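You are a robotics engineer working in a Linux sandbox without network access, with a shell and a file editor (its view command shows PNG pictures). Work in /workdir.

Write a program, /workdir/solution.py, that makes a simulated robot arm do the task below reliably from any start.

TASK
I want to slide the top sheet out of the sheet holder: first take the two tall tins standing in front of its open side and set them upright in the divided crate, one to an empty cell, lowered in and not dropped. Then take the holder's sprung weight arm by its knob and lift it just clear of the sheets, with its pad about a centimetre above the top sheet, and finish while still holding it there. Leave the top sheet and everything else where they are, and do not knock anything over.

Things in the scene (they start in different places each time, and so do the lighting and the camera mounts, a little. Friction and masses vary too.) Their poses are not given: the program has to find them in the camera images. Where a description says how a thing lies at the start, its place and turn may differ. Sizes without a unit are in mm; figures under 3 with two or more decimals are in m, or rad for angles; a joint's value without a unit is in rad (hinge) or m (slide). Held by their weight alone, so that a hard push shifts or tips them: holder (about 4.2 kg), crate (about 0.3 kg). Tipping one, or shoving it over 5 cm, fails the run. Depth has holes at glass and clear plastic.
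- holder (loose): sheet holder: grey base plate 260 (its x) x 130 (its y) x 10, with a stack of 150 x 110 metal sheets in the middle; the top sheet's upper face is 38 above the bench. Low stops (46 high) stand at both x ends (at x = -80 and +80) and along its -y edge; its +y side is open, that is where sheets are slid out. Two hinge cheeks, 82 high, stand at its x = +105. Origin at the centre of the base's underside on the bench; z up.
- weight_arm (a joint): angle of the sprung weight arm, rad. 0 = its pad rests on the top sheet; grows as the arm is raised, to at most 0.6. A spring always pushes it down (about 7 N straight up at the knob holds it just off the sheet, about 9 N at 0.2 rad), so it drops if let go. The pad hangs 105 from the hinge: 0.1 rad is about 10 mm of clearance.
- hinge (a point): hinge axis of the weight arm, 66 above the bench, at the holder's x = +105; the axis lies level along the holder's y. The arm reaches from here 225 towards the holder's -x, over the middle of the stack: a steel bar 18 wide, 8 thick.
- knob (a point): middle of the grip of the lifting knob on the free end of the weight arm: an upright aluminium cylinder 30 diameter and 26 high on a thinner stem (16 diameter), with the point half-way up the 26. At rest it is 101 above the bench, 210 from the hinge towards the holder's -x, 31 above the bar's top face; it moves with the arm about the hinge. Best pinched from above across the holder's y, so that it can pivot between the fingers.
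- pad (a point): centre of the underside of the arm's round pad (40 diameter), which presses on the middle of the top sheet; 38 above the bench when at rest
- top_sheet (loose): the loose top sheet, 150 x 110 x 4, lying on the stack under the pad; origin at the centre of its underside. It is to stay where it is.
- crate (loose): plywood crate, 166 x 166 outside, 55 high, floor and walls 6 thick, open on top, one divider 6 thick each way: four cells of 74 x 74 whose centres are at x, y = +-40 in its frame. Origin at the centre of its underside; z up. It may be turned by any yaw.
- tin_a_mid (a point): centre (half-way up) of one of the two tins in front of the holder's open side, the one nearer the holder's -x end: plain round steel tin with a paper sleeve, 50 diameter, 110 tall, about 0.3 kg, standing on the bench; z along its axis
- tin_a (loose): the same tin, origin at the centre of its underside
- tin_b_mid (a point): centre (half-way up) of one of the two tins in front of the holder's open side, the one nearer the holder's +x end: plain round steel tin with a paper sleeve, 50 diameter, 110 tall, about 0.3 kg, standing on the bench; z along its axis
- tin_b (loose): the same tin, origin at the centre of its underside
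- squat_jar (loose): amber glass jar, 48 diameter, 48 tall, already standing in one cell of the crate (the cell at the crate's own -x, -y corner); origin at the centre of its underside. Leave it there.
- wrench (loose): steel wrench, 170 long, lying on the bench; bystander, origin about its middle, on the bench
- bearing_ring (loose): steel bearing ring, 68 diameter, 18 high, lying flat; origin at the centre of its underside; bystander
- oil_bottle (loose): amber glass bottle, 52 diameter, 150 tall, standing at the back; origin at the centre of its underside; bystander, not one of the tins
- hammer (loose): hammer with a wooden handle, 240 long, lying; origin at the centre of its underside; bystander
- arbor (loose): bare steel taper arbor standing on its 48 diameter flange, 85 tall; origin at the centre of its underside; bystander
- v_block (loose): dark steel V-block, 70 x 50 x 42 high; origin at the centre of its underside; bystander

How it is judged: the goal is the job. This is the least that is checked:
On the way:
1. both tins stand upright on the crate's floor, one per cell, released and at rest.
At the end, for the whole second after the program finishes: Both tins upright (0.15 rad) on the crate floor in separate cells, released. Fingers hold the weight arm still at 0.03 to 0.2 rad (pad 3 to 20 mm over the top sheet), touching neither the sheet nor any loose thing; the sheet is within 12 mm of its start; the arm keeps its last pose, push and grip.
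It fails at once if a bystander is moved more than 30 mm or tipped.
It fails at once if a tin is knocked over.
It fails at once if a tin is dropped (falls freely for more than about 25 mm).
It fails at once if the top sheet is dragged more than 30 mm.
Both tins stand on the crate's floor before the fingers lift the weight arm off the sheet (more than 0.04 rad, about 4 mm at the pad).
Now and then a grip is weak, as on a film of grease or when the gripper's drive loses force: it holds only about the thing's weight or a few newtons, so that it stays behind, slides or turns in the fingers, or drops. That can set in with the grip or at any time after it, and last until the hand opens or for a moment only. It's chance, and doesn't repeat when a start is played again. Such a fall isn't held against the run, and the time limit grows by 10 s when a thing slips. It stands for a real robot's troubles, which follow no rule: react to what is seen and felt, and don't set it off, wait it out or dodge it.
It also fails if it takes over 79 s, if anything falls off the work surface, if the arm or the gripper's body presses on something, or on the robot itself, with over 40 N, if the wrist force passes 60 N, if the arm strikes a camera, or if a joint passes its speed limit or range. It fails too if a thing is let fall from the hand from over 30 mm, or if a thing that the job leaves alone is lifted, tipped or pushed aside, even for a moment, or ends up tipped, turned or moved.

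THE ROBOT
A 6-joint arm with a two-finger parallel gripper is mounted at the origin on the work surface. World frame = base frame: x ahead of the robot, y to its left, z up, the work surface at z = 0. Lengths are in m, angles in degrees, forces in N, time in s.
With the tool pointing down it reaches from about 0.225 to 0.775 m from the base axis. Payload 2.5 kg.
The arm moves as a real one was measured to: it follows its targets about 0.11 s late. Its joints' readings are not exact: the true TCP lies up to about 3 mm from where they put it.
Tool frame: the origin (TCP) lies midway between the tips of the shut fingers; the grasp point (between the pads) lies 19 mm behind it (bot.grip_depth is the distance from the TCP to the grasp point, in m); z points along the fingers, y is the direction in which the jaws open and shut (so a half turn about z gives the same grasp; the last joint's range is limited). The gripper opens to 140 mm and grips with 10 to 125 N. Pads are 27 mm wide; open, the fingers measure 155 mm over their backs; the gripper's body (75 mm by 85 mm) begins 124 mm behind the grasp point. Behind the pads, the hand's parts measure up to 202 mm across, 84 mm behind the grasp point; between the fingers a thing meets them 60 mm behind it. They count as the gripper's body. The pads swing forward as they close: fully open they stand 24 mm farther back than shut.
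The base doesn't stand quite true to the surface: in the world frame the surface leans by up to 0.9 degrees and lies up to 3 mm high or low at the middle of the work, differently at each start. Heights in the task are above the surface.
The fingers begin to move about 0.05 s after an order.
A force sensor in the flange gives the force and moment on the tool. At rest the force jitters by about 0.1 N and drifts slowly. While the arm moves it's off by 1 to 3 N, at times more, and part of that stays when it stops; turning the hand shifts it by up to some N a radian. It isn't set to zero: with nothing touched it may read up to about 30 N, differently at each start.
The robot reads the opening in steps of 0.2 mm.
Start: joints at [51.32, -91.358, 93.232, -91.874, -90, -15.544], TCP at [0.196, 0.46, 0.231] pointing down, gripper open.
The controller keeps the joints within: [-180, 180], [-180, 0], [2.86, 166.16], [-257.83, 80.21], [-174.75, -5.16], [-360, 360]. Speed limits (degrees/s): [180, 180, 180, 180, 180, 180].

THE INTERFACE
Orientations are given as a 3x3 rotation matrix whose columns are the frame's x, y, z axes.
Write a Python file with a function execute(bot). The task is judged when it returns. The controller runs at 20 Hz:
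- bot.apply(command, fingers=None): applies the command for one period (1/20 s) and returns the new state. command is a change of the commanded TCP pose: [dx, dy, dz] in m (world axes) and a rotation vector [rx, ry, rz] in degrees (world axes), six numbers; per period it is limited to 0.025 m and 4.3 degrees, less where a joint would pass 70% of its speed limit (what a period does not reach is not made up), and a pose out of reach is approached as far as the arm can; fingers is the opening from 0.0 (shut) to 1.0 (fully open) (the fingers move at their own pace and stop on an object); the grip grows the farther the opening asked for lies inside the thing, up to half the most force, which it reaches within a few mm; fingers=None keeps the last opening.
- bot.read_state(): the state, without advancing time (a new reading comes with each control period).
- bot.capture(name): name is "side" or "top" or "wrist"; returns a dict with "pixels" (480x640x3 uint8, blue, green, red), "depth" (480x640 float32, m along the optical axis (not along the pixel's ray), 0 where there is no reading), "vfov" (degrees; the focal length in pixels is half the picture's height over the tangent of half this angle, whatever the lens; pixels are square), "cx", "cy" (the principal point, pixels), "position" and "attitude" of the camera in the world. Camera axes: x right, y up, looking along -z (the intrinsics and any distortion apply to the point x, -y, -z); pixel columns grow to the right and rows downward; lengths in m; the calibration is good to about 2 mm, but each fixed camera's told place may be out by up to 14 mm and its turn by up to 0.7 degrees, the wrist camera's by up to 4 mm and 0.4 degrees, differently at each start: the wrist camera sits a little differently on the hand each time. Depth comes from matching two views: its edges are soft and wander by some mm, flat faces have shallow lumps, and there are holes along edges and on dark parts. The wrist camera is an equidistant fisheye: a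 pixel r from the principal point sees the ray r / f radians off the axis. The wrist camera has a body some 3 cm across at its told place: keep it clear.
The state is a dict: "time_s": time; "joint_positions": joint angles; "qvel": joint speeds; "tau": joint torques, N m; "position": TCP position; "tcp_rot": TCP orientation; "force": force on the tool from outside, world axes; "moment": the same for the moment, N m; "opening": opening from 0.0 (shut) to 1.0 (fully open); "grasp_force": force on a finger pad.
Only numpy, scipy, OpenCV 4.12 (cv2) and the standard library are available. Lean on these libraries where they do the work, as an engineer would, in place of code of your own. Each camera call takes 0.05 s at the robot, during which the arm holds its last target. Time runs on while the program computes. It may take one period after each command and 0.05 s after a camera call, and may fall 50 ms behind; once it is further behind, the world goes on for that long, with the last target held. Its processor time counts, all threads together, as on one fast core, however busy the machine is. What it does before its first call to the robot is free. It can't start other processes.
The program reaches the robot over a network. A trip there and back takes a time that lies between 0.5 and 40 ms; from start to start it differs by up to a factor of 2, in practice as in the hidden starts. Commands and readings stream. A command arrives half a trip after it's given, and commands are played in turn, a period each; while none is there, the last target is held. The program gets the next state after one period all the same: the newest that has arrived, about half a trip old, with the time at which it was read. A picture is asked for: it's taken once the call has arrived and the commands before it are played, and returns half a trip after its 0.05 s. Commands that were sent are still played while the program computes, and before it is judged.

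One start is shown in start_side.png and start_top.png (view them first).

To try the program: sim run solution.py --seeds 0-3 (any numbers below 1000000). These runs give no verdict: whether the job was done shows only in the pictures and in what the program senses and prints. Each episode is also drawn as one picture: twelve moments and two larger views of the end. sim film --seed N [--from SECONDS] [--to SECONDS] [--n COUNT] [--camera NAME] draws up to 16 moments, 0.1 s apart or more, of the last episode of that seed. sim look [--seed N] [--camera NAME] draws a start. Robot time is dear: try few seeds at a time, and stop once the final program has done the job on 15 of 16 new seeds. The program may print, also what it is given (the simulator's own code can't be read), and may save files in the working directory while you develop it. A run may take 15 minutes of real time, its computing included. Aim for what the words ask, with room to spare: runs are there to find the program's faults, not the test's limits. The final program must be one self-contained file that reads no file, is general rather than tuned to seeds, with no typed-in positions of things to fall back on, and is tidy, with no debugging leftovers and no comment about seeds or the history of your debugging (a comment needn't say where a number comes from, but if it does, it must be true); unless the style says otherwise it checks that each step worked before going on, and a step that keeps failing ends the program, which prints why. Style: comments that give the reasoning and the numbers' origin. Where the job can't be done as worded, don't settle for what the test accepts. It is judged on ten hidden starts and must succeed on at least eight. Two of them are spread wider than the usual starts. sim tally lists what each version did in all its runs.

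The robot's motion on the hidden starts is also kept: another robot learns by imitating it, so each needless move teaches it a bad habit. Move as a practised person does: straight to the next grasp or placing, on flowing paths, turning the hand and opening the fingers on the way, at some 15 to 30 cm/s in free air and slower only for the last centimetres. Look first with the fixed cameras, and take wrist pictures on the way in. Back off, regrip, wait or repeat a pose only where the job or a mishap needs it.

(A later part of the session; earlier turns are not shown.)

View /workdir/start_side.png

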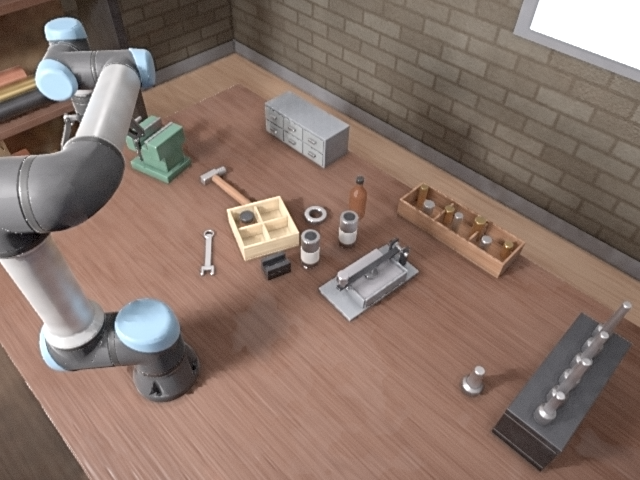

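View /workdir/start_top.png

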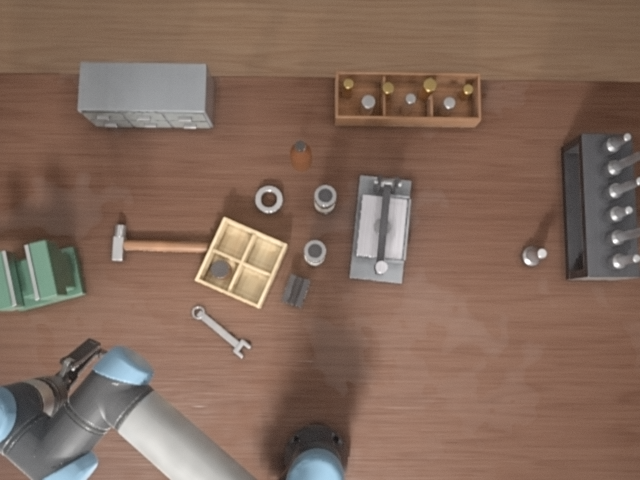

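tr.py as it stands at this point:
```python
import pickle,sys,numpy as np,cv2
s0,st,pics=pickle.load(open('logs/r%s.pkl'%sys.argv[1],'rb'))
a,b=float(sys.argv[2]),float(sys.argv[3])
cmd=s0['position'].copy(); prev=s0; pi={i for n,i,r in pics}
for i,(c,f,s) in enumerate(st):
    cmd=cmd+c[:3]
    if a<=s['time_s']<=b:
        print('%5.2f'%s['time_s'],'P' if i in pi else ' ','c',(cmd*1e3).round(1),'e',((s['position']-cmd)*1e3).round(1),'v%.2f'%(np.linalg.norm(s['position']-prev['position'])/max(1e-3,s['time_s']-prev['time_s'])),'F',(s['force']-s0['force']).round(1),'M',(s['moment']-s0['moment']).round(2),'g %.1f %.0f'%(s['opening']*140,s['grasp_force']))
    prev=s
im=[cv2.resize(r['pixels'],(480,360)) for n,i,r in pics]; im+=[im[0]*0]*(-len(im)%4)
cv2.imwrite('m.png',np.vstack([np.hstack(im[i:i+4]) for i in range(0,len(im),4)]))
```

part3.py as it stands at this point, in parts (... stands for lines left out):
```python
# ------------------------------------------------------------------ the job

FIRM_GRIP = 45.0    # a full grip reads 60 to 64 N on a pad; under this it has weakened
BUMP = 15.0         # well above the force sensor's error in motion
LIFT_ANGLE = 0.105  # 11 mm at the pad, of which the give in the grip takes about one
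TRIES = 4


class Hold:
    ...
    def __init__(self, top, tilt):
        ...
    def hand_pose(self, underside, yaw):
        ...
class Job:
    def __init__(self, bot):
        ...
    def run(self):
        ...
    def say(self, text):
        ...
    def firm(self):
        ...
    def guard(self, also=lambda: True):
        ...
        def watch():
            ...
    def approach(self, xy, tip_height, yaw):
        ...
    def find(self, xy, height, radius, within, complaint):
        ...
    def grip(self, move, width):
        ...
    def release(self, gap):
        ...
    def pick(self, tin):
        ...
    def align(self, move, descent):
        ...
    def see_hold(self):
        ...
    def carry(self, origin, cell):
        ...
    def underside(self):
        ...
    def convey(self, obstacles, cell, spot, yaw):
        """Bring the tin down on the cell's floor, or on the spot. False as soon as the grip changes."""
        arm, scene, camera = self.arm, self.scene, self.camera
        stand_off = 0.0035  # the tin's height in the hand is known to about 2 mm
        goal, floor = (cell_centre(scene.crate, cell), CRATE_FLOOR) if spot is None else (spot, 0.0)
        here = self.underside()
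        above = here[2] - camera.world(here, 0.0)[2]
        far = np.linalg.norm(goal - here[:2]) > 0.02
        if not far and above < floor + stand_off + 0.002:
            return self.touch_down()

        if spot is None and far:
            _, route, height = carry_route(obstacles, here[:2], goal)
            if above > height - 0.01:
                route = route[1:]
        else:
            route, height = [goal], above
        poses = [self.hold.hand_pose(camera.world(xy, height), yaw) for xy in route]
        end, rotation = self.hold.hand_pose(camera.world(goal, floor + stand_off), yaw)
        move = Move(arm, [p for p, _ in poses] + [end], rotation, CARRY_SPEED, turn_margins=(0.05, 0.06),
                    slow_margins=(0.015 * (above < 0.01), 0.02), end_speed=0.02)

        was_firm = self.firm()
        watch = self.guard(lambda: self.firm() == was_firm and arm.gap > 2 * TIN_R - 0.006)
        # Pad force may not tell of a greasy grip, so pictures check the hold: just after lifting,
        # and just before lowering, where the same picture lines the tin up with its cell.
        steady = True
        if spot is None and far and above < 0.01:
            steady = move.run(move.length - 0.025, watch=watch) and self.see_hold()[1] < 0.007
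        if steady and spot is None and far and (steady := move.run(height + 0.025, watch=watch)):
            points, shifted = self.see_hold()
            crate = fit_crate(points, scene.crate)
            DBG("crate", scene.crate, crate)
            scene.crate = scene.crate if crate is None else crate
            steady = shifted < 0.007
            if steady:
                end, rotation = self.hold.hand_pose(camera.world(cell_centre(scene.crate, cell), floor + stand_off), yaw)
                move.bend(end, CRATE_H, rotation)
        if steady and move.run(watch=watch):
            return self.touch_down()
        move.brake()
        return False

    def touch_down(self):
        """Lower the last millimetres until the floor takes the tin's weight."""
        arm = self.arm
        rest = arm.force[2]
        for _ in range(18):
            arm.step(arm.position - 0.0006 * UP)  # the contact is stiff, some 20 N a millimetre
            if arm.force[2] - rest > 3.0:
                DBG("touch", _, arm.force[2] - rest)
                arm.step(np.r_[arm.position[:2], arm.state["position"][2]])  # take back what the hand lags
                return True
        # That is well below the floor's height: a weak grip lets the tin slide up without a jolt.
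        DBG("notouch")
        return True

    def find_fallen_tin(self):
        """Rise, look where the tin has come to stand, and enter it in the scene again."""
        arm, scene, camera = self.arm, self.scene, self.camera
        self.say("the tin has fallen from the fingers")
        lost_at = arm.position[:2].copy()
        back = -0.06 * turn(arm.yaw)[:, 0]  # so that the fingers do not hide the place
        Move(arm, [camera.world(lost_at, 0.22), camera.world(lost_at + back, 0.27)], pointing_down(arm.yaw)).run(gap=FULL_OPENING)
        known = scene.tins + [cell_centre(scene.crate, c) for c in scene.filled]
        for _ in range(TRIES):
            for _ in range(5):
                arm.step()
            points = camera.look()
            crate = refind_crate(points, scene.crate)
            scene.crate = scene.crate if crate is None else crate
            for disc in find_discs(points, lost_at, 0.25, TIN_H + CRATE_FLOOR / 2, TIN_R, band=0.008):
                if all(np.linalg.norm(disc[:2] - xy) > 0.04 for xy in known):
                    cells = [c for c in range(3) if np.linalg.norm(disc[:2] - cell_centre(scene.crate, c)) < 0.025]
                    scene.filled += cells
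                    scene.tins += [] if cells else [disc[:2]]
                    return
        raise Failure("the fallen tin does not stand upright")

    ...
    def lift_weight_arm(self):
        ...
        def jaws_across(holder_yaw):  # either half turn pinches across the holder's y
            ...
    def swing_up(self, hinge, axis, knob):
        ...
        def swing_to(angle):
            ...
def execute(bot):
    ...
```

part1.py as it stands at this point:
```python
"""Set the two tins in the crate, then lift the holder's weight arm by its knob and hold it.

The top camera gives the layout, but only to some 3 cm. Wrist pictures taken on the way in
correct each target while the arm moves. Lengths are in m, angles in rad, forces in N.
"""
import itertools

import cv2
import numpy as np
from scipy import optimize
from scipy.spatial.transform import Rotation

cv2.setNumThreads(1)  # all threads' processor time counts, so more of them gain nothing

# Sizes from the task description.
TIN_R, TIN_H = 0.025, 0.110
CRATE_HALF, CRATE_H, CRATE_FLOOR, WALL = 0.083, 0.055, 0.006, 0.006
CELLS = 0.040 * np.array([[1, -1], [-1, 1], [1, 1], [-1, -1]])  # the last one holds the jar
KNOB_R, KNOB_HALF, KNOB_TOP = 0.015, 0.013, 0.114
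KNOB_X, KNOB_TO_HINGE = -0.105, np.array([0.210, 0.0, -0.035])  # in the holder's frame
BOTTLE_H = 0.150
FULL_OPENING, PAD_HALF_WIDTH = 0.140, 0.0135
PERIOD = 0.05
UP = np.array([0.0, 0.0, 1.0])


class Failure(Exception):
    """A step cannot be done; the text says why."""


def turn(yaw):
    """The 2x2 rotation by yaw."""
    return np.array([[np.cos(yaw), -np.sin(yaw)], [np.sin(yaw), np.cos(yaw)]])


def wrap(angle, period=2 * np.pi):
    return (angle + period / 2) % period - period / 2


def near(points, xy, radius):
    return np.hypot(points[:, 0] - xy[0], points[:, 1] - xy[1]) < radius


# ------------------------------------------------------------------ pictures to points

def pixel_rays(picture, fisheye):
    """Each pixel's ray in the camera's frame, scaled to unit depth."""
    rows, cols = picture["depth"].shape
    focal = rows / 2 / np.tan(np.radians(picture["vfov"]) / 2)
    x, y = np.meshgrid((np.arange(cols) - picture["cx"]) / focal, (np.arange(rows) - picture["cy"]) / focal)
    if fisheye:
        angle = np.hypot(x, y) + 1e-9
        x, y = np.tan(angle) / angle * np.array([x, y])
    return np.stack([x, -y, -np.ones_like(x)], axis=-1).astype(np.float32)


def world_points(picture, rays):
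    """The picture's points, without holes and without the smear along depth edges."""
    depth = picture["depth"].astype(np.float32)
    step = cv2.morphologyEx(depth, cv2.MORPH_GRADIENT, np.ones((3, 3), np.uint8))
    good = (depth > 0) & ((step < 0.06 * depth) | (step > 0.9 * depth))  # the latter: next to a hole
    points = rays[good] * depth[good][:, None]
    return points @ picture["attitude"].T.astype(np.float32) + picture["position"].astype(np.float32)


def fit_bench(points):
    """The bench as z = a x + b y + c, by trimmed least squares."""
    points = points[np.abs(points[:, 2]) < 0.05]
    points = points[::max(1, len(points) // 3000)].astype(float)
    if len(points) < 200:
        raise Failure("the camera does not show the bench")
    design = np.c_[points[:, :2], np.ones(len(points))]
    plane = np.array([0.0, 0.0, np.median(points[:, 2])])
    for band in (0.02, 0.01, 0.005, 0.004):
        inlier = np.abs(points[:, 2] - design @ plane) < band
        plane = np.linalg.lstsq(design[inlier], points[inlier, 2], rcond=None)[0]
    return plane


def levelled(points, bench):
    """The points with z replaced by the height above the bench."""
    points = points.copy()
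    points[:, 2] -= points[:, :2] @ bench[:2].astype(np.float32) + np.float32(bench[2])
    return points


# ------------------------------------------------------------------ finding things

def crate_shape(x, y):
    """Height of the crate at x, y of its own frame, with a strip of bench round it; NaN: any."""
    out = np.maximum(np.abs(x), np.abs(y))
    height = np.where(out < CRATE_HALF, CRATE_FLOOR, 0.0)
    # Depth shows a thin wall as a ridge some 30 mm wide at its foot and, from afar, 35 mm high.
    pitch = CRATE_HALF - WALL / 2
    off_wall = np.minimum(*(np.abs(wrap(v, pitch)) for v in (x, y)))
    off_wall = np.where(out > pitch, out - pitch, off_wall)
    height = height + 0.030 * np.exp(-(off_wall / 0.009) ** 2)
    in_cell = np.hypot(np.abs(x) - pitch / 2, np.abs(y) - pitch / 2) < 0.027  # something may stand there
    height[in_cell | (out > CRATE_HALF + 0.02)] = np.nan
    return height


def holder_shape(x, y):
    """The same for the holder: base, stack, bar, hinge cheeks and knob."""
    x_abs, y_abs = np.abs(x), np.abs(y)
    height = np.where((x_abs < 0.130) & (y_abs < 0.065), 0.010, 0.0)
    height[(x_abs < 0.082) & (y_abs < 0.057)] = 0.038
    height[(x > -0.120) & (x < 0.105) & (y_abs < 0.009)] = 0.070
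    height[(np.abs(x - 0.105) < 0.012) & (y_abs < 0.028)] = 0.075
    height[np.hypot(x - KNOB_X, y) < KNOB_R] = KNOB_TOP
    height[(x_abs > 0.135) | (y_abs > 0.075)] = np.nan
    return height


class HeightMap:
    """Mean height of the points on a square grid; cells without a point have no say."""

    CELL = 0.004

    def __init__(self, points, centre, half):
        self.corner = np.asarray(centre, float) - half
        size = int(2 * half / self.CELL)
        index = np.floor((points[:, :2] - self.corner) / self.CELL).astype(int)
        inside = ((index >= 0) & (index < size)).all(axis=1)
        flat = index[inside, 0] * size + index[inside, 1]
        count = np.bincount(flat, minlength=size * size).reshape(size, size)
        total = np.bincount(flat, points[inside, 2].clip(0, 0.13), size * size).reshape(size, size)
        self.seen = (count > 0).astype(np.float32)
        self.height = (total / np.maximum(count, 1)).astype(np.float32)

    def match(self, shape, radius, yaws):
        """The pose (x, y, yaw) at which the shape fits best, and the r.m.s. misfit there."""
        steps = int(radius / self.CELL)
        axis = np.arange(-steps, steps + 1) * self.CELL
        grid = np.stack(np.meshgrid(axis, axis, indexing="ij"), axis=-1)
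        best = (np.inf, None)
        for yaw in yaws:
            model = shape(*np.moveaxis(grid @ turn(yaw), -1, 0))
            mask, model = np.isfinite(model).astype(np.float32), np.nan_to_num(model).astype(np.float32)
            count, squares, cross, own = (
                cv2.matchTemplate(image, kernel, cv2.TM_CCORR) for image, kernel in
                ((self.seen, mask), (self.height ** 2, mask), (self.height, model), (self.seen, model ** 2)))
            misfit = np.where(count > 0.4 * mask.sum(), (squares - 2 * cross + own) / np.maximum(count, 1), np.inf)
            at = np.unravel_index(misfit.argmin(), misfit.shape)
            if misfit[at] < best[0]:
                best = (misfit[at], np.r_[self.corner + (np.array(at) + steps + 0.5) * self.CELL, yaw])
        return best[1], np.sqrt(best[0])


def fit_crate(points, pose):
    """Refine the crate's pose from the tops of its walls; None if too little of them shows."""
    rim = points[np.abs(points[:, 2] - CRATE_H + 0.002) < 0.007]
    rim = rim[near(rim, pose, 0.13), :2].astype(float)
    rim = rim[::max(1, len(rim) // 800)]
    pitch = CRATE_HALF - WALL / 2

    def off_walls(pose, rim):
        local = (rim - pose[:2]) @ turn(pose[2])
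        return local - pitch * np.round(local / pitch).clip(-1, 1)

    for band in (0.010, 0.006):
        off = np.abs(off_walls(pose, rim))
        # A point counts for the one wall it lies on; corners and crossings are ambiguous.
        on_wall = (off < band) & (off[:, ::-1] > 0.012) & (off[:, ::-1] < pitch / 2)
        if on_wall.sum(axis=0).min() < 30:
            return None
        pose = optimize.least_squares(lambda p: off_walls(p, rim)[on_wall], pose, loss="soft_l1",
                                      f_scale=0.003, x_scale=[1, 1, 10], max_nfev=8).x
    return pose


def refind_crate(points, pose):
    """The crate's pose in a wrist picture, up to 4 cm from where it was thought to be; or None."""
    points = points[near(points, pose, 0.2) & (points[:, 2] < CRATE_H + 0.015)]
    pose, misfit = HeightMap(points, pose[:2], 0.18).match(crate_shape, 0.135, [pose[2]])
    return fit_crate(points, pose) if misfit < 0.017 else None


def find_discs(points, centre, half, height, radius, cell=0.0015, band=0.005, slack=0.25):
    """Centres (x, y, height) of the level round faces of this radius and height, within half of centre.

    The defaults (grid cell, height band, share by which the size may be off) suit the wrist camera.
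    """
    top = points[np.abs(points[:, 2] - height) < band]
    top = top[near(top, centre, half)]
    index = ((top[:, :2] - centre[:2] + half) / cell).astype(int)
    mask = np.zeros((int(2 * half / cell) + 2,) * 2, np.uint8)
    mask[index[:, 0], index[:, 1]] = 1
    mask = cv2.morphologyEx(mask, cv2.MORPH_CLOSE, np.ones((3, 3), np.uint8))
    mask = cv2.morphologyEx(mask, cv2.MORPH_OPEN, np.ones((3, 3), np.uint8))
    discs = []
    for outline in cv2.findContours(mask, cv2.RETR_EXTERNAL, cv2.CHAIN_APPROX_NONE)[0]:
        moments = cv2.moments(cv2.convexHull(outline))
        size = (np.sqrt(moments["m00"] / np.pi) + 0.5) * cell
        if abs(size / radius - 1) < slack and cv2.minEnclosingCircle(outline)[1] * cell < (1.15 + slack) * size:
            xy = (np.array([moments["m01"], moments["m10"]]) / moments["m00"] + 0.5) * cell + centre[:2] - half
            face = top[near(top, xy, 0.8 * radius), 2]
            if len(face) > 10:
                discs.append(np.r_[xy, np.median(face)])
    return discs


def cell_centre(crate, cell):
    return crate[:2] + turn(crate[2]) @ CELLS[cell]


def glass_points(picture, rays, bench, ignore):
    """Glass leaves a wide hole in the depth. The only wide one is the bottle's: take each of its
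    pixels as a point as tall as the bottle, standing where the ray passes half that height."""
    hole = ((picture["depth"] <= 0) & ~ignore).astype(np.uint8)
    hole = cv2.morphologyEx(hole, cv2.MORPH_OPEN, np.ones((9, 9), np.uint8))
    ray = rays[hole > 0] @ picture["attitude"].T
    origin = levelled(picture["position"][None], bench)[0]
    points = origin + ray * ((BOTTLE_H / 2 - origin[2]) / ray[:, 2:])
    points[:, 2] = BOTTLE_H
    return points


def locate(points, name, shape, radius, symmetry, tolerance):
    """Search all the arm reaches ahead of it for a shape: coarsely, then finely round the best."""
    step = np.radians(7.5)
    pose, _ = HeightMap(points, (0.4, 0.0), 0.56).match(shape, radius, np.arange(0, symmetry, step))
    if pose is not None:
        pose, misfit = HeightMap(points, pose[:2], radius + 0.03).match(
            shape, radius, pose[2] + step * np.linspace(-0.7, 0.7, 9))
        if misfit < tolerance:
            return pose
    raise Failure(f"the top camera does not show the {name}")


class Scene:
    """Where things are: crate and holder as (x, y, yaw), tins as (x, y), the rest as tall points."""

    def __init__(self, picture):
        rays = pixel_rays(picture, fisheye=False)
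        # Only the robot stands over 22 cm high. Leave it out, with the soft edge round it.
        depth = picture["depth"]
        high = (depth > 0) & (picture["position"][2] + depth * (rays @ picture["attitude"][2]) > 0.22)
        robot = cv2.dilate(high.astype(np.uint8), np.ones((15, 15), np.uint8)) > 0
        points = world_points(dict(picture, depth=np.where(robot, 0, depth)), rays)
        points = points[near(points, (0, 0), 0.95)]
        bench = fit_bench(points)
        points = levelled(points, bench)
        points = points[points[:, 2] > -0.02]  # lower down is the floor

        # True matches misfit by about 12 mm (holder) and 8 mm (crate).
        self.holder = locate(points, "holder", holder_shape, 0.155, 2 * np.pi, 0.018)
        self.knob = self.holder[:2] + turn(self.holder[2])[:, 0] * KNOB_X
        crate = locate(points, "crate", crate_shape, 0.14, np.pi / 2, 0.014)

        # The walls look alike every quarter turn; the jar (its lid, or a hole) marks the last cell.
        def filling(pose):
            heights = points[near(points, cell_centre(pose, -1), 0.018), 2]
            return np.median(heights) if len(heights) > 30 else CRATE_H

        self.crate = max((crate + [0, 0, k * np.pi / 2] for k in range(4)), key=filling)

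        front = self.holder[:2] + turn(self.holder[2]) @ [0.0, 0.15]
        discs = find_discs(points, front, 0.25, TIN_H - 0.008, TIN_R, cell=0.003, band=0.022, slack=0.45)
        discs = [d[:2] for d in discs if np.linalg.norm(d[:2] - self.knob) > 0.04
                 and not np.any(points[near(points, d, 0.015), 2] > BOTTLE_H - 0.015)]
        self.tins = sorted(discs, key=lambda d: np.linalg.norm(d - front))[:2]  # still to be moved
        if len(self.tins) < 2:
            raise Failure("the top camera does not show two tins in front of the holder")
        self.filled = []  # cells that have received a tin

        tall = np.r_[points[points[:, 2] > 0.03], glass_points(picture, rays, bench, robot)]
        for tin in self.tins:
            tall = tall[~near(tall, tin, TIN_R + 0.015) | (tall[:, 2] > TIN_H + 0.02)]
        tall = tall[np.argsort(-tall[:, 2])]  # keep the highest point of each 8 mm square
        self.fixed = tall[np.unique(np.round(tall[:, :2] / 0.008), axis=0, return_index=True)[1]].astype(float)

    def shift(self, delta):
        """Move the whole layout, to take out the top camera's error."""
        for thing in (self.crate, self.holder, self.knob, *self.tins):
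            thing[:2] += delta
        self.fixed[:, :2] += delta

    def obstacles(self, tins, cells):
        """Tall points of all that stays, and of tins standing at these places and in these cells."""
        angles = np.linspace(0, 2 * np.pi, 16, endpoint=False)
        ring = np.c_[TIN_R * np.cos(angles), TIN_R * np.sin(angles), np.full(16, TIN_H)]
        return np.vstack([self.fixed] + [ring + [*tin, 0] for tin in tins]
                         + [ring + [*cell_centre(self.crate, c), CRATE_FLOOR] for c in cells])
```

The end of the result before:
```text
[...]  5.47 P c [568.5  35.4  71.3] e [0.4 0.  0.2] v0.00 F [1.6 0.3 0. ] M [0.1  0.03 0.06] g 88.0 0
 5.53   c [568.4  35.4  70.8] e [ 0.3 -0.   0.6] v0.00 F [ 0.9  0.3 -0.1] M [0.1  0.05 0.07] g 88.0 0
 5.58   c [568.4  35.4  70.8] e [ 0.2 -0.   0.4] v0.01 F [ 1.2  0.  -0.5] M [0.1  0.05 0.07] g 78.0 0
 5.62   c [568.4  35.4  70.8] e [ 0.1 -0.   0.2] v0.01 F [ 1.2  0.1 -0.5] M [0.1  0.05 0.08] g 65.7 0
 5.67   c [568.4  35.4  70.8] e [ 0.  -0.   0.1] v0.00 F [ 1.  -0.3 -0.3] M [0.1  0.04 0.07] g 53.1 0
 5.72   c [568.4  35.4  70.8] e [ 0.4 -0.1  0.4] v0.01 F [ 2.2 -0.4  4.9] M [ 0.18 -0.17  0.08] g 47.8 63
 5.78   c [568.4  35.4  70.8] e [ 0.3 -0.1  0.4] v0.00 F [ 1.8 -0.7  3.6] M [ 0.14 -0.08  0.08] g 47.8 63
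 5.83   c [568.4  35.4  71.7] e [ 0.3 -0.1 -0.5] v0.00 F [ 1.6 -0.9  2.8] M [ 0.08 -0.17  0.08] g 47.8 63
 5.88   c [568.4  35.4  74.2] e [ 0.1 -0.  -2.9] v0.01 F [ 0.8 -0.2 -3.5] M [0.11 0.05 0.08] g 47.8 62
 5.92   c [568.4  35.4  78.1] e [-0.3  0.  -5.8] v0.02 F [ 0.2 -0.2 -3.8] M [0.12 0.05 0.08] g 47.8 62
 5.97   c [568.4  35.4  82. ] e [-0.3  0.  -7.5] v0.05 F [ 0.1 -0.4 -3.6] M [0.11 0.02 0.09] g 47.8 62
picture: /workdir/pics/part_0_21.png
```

```bash
cd /workdir; python3 - <<'E'
s=open('part3.py').read()
s=s.replace("FIRM_GRIP = 45.0    #","FIRM_GRIP = 55.0    #")
s=s.replace('''            return self.touch_down()

        if spot is None and far:
            _, route, height = carry_route(obstacles, here[:2], goal)
            if above > height - 0.01:
                route = route[1:]
        else:
            route, height = [goal], above
''','''            return self.touch_down(goal, floor)

        route, height = [here[:2], goal], above
        if far and spot is None:
            _, route, height = carry_route(obstacles, *route)
        elif far:
            height = max(above, corridor_height(obstacles, route, TIN_R + 0.01) + 0.015)
        if above > height - 0.005:
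            route = route[1:]
''')
s=s.replace("            return self.touch_down()\n","            return self.touch_down(goal, floor)\n")
a=s.index("    def touch_down"); b=s.index("    def find_fallen_tin")
s=s[:a]+'''    def touch_down(self, goal, floor):
        """Lower the last millimetres until the floor takes the tin's weight. False if the tin is gone."""
        arm = self.arm
        rest, level = arm.force[2], self.camera.world(goal, floor)[2]
        # A weak grip lets the tin slide up without a jolt, so going below the floor's level ends it too.
        while self.underside()[2] > level - (0.007 if self.firm() else 0.001):
            arm.step(arm.position - 0.0006 * UP)  # the contact is stiff, some 20 N a millimetre
            if arm.force[2] - rest > 3.0:
                DBG("touch", self.underside()[2] - level, arm.force[2] - rest)
                arm.step(np.r_[arm.position[:2], arm.state["position"][2]])  # take back what the hand lags
                break
        return arm.gap > 2 * TIN_R - 0.006

'''+s[b:]
open('part3.py','w').write(s)
s=open('part1.py').read()
s=s.replace('''        return np.vstack([self.fixed] + [ring''','''        # The top camera shows the crate's thin walls too low, so they are added at their true height.
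        edge = np.array([(a, b) for a in (-1, 0, 1) for b in np.linspace(-1, 1, 9)]) * CRATE_HALF
        walls = np.r_[edge, edge[:, ::-1]] @ turn(self.crate[2]).T + self.crate[:2]
        walls = np.c_[walls, np.full(len(walls), CRATE_H)]
        return np.vstack([self.fixed, walls] + [ring''')
open('part1.py','w').write(s)
E
cat > inj.py <<'E'

import random
_apply=_Rec.apply
def _inj(s,c,fingers=None):
    if not hasattr(s,'plan'):
        random.seed(); s.plan={1:(random.uniform(*T1),random.choice(DUR)),'k':(random.uniform(0.1,0.9),random.choice([99,99,.1]))}; s.n=0; s.t0=None; s.f=1; s.kn=0; s.cur=None; print('PLAN',s.plan)
    if fingers is not None: s.f=fingers
    t=s.b.read_state()['time_s']; g=s.f*140
    closed=abs(g-40)<.1 or abs(g-20)<.1
    if closed and s.t0 is None:
        s.t0=t+.15; s.n+=1
        if g<30: s.kn+=1
        s.cur=s.plan.get(s.n) if g>30 else (s.plan['k'] if s.kn==1 else None)
    if not closed: s.t0=None; s.cur=None
    f=s.f
    if s.cur and 0<t-s.t0-s.cur[0]<s.cur[1]: f=(WEAK if g>30 else 29.8)/140
    return _apply(s,c,f)
_Rec.apply=_inj
T1=(0.5,2.0); DUR=[99,99,.1]; WEAK=49.85
E
python3 - <<'E'
import pickle,glob,numpy as np
for f in sorted(glob.glob('/workdir/logs/*.pkl')):
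    s0,st,p=pickle.load(open(f,'rb')); g=np.array([s['grasp_force'] for c,ff,s in st]); print(np.sort(g[g>0])[:8].round(0), np.percentile(g[g>50],[5,95]).round(1))
E
mv logs/* old/; cat part1.py part2.py part3.py rec.py inj.py > devi.py; sim run devi.py --seeds 24-29 | grep -v -e drawn -e printed -e " crate \[" -e "hold \[ *0.00.*-0.04"
```

```text
[61. 61. 61. 61. 61. 61. 61. 61.] [61.3 63. ]
[38. 48. 48. 61. 61. 61. 61. 61.] [61.3 63. ]
[38. 48. 49. 61. 61. 61. 61. 61.] [61.3 63. ]
[61. 61. 61. 61. 61. 61. 61. 61.] [61.3 62.9]
[12. 12. 12. 12. 12. 12. 13. 13.] [61.3 63.3]
[61. 61. 61. 61. 61. 61. 61. 61.] [61.3 63. ]
[61. 61. 61. 61. 61. 61. 61. 61.] [61.3 63.1]
[5. 5. 5. 5. 5. 5. 5. 5.] [61.3 63. ]
[61. 61. 61. 61. 61. 61. 61. 61.] [61.3 63. ]
[22. 22. 22. 22. 22. 23. 24. 29.] [61.3 62.8]
[61. 61. 61. 61. 61. 61. 61. 61.] [61.3 62.7]
[61. 61. 61. 61. 61. 61. 61. 61.] [61.3 62.9]
seed 24: ran (21.62 s, 0.41 s of it while the program computed)
  peaks (forces smoothed over 0.04 s; joint_speed as a share of its limit): {'wrist_N': 14.58, 'joint_speed': 0.23}
    PLAN {1: (1.139322196681447, 99), 'k': (0.5661072844449916, 99)}
      5.8 s: weak grip: 2 N now, the tin has slid -1 mm
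          touch -0.0001 6.5865
          touch -0.0001 8.1931
     10.5 s: a tin stands in the crate
          touch -0.0001 10.3783
     15.5 s: a tin stands in the crate
     18.4 s: the grip on the knob did not hold
          knob [ 0.0005  0.     -0.0304  0.0225] 0.01 -0.0008 [-2.0657  0.0397 -6.9279]
     20.3 s: holding the weight arm, its pad 10 mm above the sheet
    /workdir/logs/r5378.pkl
seed 25: ran (20.4 s, 0.41 s of it while the program computed)
  peaks (forces smoothed over 0.04 s; joint_speed as a share of its limit): {'wrist_N': 13.14, 'joint_speed': 0.22}
    PLAN {1: (1.3202421644097129, 0.1), 'k': (0.2750828382030248, 99)}
      5.5 s: weak grip: 63 N now, the tin has slid 0 mm
          touch -0.0007 11.5486
      8.3 s: a tin stands in the crate
          touch -0.0007 11.0457
     14.2 s: a tin stands in the crate
     17.3 s: the grip on the knob did not hold
          knob [ 0.0009  0.     -0.0304 -0.0111] 0.01 -0.0003 [ 1.6504  0.3108 -8.9684]
     19.1 s: holding the weight arm, its pad 10 mm above the sheet
    /workdir/logs/r5377.pkl
seed 26: ran (20.06 s, 0.42 s of it while the program computed)
  peaks (forces smoothed over 0.04 s; joint_speed as a share of its limit): {'wrist_N': 14.81, 'joint_speed': 0.24}
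    PLAN {1: (1.9735053702035552, 0.1), 'k': (0.48278648432170446, 0.1)}
      6.4 s: weak grip: 64 N now, the tin has slid -1 mm
          touch 0.0005 14.9458
      8.2 s: a tin stands in the crate
          touch 0.0011 3.4153
     13.7 s: a tin stands in the crate
     16.9 s: the grip on the knob did not hold
          knob [ 0.0008  0.     -0.0319 -0.0044] 0.0101 -0.0003 [-1.1225 -0.4777 -7.6125]
     18.8 s: holding the weight arm, its pad 10 mm above the sheet
    /workdir/logs/r5381.pkl
seed 27: ran (18.36 s, 0.42 s of it while the program computed)
  peaks (forces smoothed over 0.04 s; joint_speed as a share of its limit): {'wrist_N': 16.6, 'joint_speed': 0.2}
    PLAN {1: (1.880961598583863, 99), 'k': (0.42699370133788583, 99)}
      6.0 s: weak grip: 2 N now, the tin has slid -1 mm
          touch -0.0001 9.3165
      7.4 s: a tin stands in the crate
          touch -0.0001 14.6095
     12.6 s: a tin stands in the crate
     15.2 s: the grip on the knob did not hold
          knob [-0.0003  0.     -0.0305  0.0364] 0.01 -0.0001 [-3.1315 -0.7588 -6.5287]
     17.1 s: holding the weight arm, its pad 10 mm above the sheet
    /workdir/logs/r5379.pkl
seed 28: ran (24.97 s, 0.38 s of it while the program computed)
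  peaks (forces smoothed over 0.04 s; joint_speed as a share of its limit): {'wrist_N': 23.77, 'joint_speed': 0.24}
    PLAN {1: (1.8541221800750995, 0.1), 'k': (0.6179502267071277, 99)}
      6.6 s: weak grip: 63 N now, the tin has slid -2 mm
      7.0 s: weak grip: 42 N now, the tin has slid -2 mm
          touch 0.0011 6.5163
      8.9 s: a tin stands in the crate
          hold [ 0.0005  0.     -0.0353 -0.0194]
     12.3 s: weak grip: 9 N now, the tin has slid 7 mm
     16.2 s: weak grip: 68 N now, the tin has slid 2 mm
          touch 0.0005 21.7934
     18.4 s: a tin stands in the crate
     21.8 s: the grip on the knob did not hold
          knob [-0.0004  0.     -0.032  -0.0219] 0.01 -0.0004 [-2.0277  2.4604 -7.034 ]
     23.7 s: holding the weight arm, its pad 10 mm above the sheet
    /workdir/logs/r8222.pkl
seed 29: ran (22.66 s, 0.35 s of it while the program computed)
  peaks (forces smoothed over 0.04 s; joint_speed as a share of its limit): {'wrist_N': 14.65, 'joint_speed': 0.27}
    PLAN {1: (1.0898793133098728, 99), 'k': (0.2894278542023912, 99)}
      5.3 s: weak grip: 5 N now, the tin has slid -0 mm
          touch -0.0007 10.2632
          touch -0.0001 9.2317
     10.4 s: a tin stands in the crate
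          touch -0.0001 10.5825
     16.6 s: a tin stands in the crate
     19.6 s: the grip on the knob did not hold
          knob [ 0.0007  0.     -0.0302  0.018 ] 0.0099 -0.0 [ 1.4362 -0.5947 -9.3567]
     21.4 s: holding the weight arm, its pad 10 mm above the sheet
    /workdir/logs/r8878.pkl
6 run
```

```bash
cd /workdir; sed -i 's/^T1=.*/T1=(0.7,1.9); DUR=[99]; WEAK=50.15/' inj.py; mv logs/* old/; cat part1.py part2.py part3.py rec.py inj.py > devi.py; sim run devi.py --seeds 30-35 | grep -v -e printed -e " crate \[" -e "hold \[ *0.00.*-0.04"
```

```text
seed 30: ran (9.2 s, 0.4 s of it while the program computed)
  peaks (forces smoothed over 0.04 s; joint_speed as a share of its limit): {'wrist_N': 13.04, 'joint_speed': 0.23}
    PLAN {1: (1.3868347860294412, 99), 'k': (0.3321805100712236, 99)}
          hold [ 0.0013  0.     -0.0139 -0.009 ]
      5.7 s: weak grip: 0 N now, the tin has slid 28 mm
    Stopped: the wrist camera does not show the tin standing where it should.
    /workdir/logs/r15114.pkl
seed 31: ran (9.12 s, 0.39 s of it while the program computed)
  peaks (forces smoothed over 0.04 s; joint_speed as a share of its limit): {'wrist_N': 9.23, 'joint_speed': 0.2}
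    PLAN {1: (1.0635403146772284, 99), 'k': (0.1348489761863137, 0.1)}
          hold None
      5.5 s: the tin has fallen from the fingers
    Stopped: the fallen tin does not stand upright.
    /workdir/logs/r15112.pkl
seed 32: ran (9.58 s, 0.39 s of it while the program computed)
  peaks (forces smoothed over 0.04 s; joint_speed as a share of its limit): {'wrist_N': 12.57, 'joint_speed': 0.33}
    PLAN {1: (1.0492621265572621, 99), 'k': (0.34423971190647273, 99)}
          hold [-0.0008  0.     -0.0151 -0.0043]
      5.2 s: weak grip: 0 N now, the tin has slid 27 mm
          hold [ 0.      0.     -0.0076 -0.0397]
          hold [-0.0035  0.      0.0032 -0.0145]
      5.6 s: weak grip: 0 N now, the tin has slid 45 mm
          hold None
          hold None
      6.0 s: the tin has fallen from the fingers
    Stopped: the fallen tin does not stand upright.
    /workdir/logs/r15113.pkl
seed 33: ran (20.02 s, 0.38 s of it while the program computed)
  peaks (forces smoothed over 0.04 s; joint_speed as a share of its limit): {'wrist_N': 15.87, 'joint_speed': 0.32}
    PLAN {1: (1.6993153675734989, 99), 'k': (0.8761846973642914, 0.1)}
          hold [ 0.0006  0.     -0.0232 -0.0285]
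      5.8 s: weak grip: 0 N now, the tin has slid 19 mm
      6.5 s: a tin stands in the crate
          touch -0.0013 10.9722
     13.2 s: a tin stands in the crate
     16.8 s: the grip on the knob did not hold
          knob [ 0.0009  0.     -0.0294  0.0056] 0.0099 -0.0002 [ 3.0644 -0.8741 -8.9126]
     18.7 s: holding the weight arm, its pad 10 mm above the sheet
    /workdir/logs/r15116.pkl
seed 34: ran (8.98 s, 0.4 s of it while the program computed)
  peaks (forces smoothed over 0.04 s; joint_speed as a share of its limit): {'wrist_N': 14.38, 'joint_speed': 0.24}
    PLAN {1: (1.1149224395968607, 99), 'k': (0.5214171502956767, 99)}
          hold None
      5.3 s: the tin has fallen from the fingers
    Stopped: the fallen tin does not stand upright.
    /workdir/logs/r17181.pkl
seed 35: ran (9.77 s, 0.39 s of it while the program computed)
  peaks (forces smoothed over 0.04 s; joint_speed as a share of its limit): {'wrist_N': 12.45, 'joint_speed': 0.32}
    PLAN {1: (1.6214234108316996, 99), 'k': (0.1770114735492599, 99)}
          hold [-0.0045  0.     -0.0092 -0.3461]
      6.0 s: weak grip: 0 N now, the tin has slid 26 mm
    Stopped: the wrist camera does not show the tin standing where it should.
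    /workdir/logs/r18363.pkl
seed 30 drawn, picture: /workdir/pics/film_48_30.png
seed 31 drawn, picture: /workdir/pics/film_48_31.png
seed 32 drawn, picture: /workdir/pics/film_48_32.png
seed 33 drawn, picture: /workdir/pics/film_48_33.png
seed 34 drawn, picture: /workdir/pics/film_48_34.png
seed 35 drawn, picture: /workdir/pics/film_48_35.png
6 run
```

```bash
cd /workdir; python3 -c "
import cv2,numpy as np
im=[cv2.imread('pics/film_48_%d.png'%i)[675:] for i in (30,31,32,34,35)]
im=[cv2.resize(i,None,fx=.8,fy=.8) for i in im]; im.append(im[0]*0)
cv2.imwrite('m2.png',np.vstack([np.hstack(im[:2]),np.hstack(im[2:4]),np.hstack(im[4:])]))"; python3 tr.py 15113 4.7 6.2;python3 tr.py 15114 5.2 7
```

View /workdir/m2.png

```text
 4.71   c [489.1 -14.4 155.9] e [  1.7 -16.2  -7.5] v0.15 F [-1.5 -0.9 -2.7] M [-0.32 -0.05  0.06] g 47.6 62
 4.76   c [488.2  -4.1 156.5] e [  2.  -19.2  -4.3] v0.17 F [-1.  -0.4 -2.4] M [-0.3  -0.06  0.06] g 47.6 62
 4.81   c [487.2   6.2 156.4] e [  2.1 -20.7  -2. ] v0.18 F [-1.5 -0.8 -2.3] M [-0.21 -0.05  0.04] g 47.6 62
 4.86   c [486.2  16.5 156.4] e [  2.1 -21.3  -0.9] v0.20 F [-1.2 -1.1 -2.1] M [-0.15 -0.06  0.04] g 47.6 62
 4.91   c [485.3  26.9 156.4] e [  2.1 -21.5  -0.4] v0.20 F [-1.9  0.2 -2.2] M [-0.13 -0.05  0.07] g 47.6 62
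 4.96   c [484.3  37.2 156.4] e [  2.1 -21.6  -0.3] v0.21 F [-1.7 -0.  -3.8] M [-0.12 -0.05  0.05] g 47.6 62
 5.01   c [483.4  47.5 156.4] e [  2.1 -21.6  -0.2] v0.21 F [-2.2  0.3 -3.2] M [-0.13 -0.04  0.08] g 47.6 62
 5.06   c [482.4  57.9 156.4] e [  2.  -21.6  -0.2] v0.21 F [-2.3  0.1 -0.8] M [-0.12 -0.02  0.06] g 50.1 0
 5.11   c [481.8  64.1 156.4] e [  1.8 -17.6  -0.1] v0.20 F [-2.8  1.4  0.3] M [ 0.01 -0.03  0.06] g 50.1 0
 5.16   c [481.5  67.2 156.4] e [  1.3 -12.1   0. ] v0.17 F [-2.7  3.1 -1.2] M [ 0.07 -0.01  0.09] g 50.1 0
 5.26 P c [481.5  67.2 157.3] e [ 0.3 -2.4 -0.8] v0.10 F [-2.   0.7  0.2] M [-0.29 -0.21  0.06] g 50.1 1
 5.31   c [481.5  67.2 159.6] e [ 0.  -0.9 -2.9] v0.03 F [-2.   1.1 -2.2] M [-0.11 -0.05  0.08] g 50.1 1
 5.36   c [481.5  67.4 163.7] e [-0.2 -0.5 -5.9] v0.02 F [-2.6  0.9 -2.4] M [-0.17 -0.09  0.1 ] g 50.1 1
 5.41   c [481.4  68.3 169.3] e [-0.1 -1.1 -9. ] v0.05 F [-2.1  1.  -1.1] M [-0.21 -0.07  0.08] g 50.1 0
 5.46   c [481.3  70.7 175.2] e [  0.   -3.  -11.1] v0.08 F [-1.8  0.6 -1.3] M [-0.26 -0.05  0.09] g 50.1 0
 5.57 P c [481.1  72.8 175.2] e [ 0.5 -2.8 -2.1] v0.09 F [-1.9  0.6  0.5] M [-0.17 -0.04  0.07] g 50.1 0
 5.62   c [481.   73.9 175.2] e [ 0.4 -2.7 -0.8] v0.04 F [-2.3  0.7  0.8] M [-0.14 -0.04  0.08] g 50.1 0
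 5.72 P c [481.   73.9 176.2] e [ 0.1 -0.6 -1. ] v0.02 F [-2.4  0.8 -0.4] M [-0.1  -0.03  0.08] g 50.1 0
 5.77   c [481.   73.9 178.7] e [-0.  -0.2 -3.1] v0.01 F [-1.7  0.6 -0.4] M [-0.12 -0.05  0.08] g 50.1 0
 5.82   c [481.   74.1 183. ] e [-0.1 -0.3 -6.2] v0.03 F [-1.9  0.6 -0.4] M [-0.14 -0.04  0.07] g 50.1 0
 5.87   c [481.1  75.1 189. ] e [-0.2 -1.1 -9.5] v0.05 F [-2.3  0.6 -1.4] M [-0.17 -0.02  0.08] g 50.1 0
 5.97 P c [481.1  76.6 189. ] e [ 0.1 -1.8 -2.3] v0.07 F [-1.7  0.6  0.8] M [-0.17 -0.03  0.09] g 50.1 0
 6.02   c [481.2  77.3 189. ] e [ 0.1 -1.8 -0.8] v0.03 F [-2.1  1.6 -0.2] M [-0.14 -0.03  0.1 ] g 50.1 0
 6.12 P c [481.2  77.3 189.9] e [ 0.  -0.4 -1. ] v0.02 F [-1.7  0.8 -0.3] M [-0.11 -0.04  0.08] g 50.1 0
 6.17   c [481.2  77.3 192.2] e [-0.  -0.1 -3. ] v0.01 F [-2.   0.6 -0.2] M [-0.12 -0.04  0.09] g 60.1 0
 5.24   c [473.1  36.9 150.3] e [  1.1 -23.7  -0.1] v0.21 F [ 0.3  0.4 -2.9] M [ 0.16 -0.15 -0.19] g 47.8 62
 5.29   c [472.7  47.4 150.3] e [  1.1 -23.7  -0.1] v0.21 F [ 1.5  0.9 -3. ] M [ 0.15 -0.15 -0.22] g 47.8 62
 5.34   c [472.2  57.9 150.2] e [  1.1 -23.7  -0.1] v0.21 F [ 0.5  0.3 -3. ] M [ 0.15 -0.17 -0.2 ] g 47.8 62
 5.39   c [471.7  68.3 150.2] e [  1.1 -23.7  -0.1] v0.21 F [ 2.3  0.  -3.1] M [ 0.14 -0.17 -0.21] g 47.8 62
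 5.44   c [471.2  78.8 150.2] e [  1.1 -23.7  -0.1] v0.21 F [ 2.6  0.9 -3.3] M [ 0.14 -0.17 -0.24] g 47.8 62
 5.49   c [470.8  89.3 150.1] e [  1.1 -23.7  -0.1] v0.21 F [ 1.7  0.6 -3.7] M [ 0.16 -0.17 -0.21] g 47.8 62
 5.54   c [470.3  99.7 150.1] e [  1.1 -23.7  -0.1] v0.21 F [ 1.9  0.5 -3.5] M [ 0.16 -0.17 -0.23] g 47.8 62
 5.59   c [469.8 110.2 150. ] e [  1.1 -23.7  -0.2] v0.21 F [ 0.7  0.9 -3.1] M [ 0.14 -0.2  -0.22] g 50.0 3
 5.64   c [469.5 116.5 150. ] e [  1.  -19.6  -0.1] v0.21 F [ 1.8  1.2 -0.5] M [ 0.33 -0.13 -0.23] g 50.1 0
 5.69   c [469.4 119.6 150. ] e [  0.7 -13.5  -0.1] v0.19 F [1.3 2.3 0.1] M [ 0.42 -0.12 -0.24] g 50.1 0
 5.80 P c [469.7 120.5 150. ] e [-0.2 -3.2  0. ] v0.10 F [ 0.7  0.8 -0.3] M [ 0.3  -0.16 -0.21] g 50.1 0
 5.85   c [470.5 122.9 149.9] e [-1.  -3.9  0.1] v0.04 F [ 0.7  0.3 -0. ] M [ 0.18 -0.14 -0.22] g 50.1 0
 5.90   c [471.8 126.7 148.7] e [-1.9 -6.1  1.3] v0.03 F [0.4 0.3 0.6] M [ 0.11 -0.13 -0.23] g 50.1 0
 5.95   c [473.  130.5 145.5] e [-2.4 -7.5  4.1] v0.05 F [0.8 0.7 1. ] M [ 0.12 -0.14 -0.21] g 50.1 0
 6.00   c [474.1 133.6 139.8] e [-2.3 -7.5  8.4] v0.07 F [1.3 0.9 1.4] M [ 0.16 -0.16 -0.23] g 50.1 0
 6.05   c [474.8 135.8 132.1] e [-1.8 -6.4 13.2] v0.09 F [1.3 0.3 1.5] M [ 0.22 -0.16 -0.22] g 50.1 0
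 6.10   c [475.2 136.9 124.9] e [-1.1 -4.5 15.2] v0.12 F [1.  0.  1.6] M [ 0.25 -0.2  -0.22] g 50.1 0
 6.15   c [475.3 137.4 119.4] e [-0.6 -2.7 14.3] v0.14 F [1.7 0.7 0. ] M [ 0.24 -0.2  -0.24] g 50.1 0
 6.20   c [475.4 137.5 115.3] e [-0.4 -1.4 11.9] v0.13 F [ 1.3  0.8 -0.9] M [ 0.21 -0.18 -0.25] g 50.1 0
 6.25   c [475.4 137.6 111.3] e [-0.3 -0.7 10.2] v0.11 F [ 1.3 -0.3 -1. ] M [ 0.23 -0.17 -0.22] g 50.1 0
 6.30   c [475.4 137.6 107.4] e [-0.2 -0.3  9.4] v0.10 F [ 1.6  0.6 -0.9] M [ 0.17 -0.17 -0.25] g 50.1 0
 6.35   c [475.4 137.6 103.4] e [-0.1 -0.1  9.1] v0.09 F [ 1.2  0.5 -0.1] M [ 0.19 -0.16 -0.23] g 50.1 0
 6.40   c [475.4 137.6  99.9] e [-0.  -0.   8.5] v0.08 F [ 1.6  1.8 -0.6] M [ 0.17 -0.17 -0.26] g 50.1 0
 6.45   c [475.4 137.6  98.1] e [-0.  -0.   6.6] v0.08 F [ 1.5  1.6 -0.9] M [ 0.16 -0.17 -0.25] g 50.1 0
 6.50   c [475.4 137.6  97.5] e [-0.1 -0.   4. ] v0.06 F [ 1.3  1.6 -0.6] M [ 0.16 -0.16 -0.25] g 50.1 0
 6.55   c [475.4 137.6  96.9] e [-0.1  0.   2.4] v0.04 F [ 1.4  1.7 -1. ] M [ 0.14 -0.18 -0.24] g 50.1 0
 6.60   c [475.4 137.6  96.3] e [-0.1  0.   1.7] v0.03 F [ 1.2  1.2 -0.5] M [ 0.16 -0.16 -0.25] g 50.1 0
 6.65   c [475.4 137.6  95.7] e [-0.1 -0.   1.5] v0.02 F [ 1.   0.9 -0.6] M [ 0.16 -0.17 -0.23] g 50.1 0
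 6.70   c [475.4 137.6  95.1] e [-0.   0.   1.4] v0.01 F [ 1.3  0.9 -0.7] M [ 0.16 -0.17 -0.24] g 50.1 0
 6.75   c [475.4 137.6  94.5] e [-0.   0.   1.4] v0.01 F [ 1.3  0.4 -0.3] M [ 0.16 -0.17 -0.23] g 50.1 0
 6.80   c [475.4 137.6  93.9] e [-0.   0.   1.4] v0.01 F [1.1 0.3 0.2] M [ 0.18 -0.16 -0.22] g 50.1 0
 6.85   c [475.4 137.6  93.3] e [-0.   0.   1.3] v0.01 F [ 1.3  0.3 -0.2] M [ 0.17 -0.16 -0.23] g 50.1 0
 6.90   c [475.4 137.6  93.3] e [-0.   0.   0.8] v0.01 F [ 1.1  0.7 -0.4] M [ 0.16 -0.17 -0.23] g 50.1 0
 6.95   c [475.4 137.6  93.3] e [-0.   0.   0.3] v0.01 F [ 0.9  0.9 -0. ] M [ 0.17 -0.16 -0.24] g 58.1 0
 7.00   c [475.4 137.6  93.3] e [-0.   0.   0.1] v0.00 F [0.6 1.1 0.1] M [ 0.17 -0.16 -0.23] g 70.4 0
```

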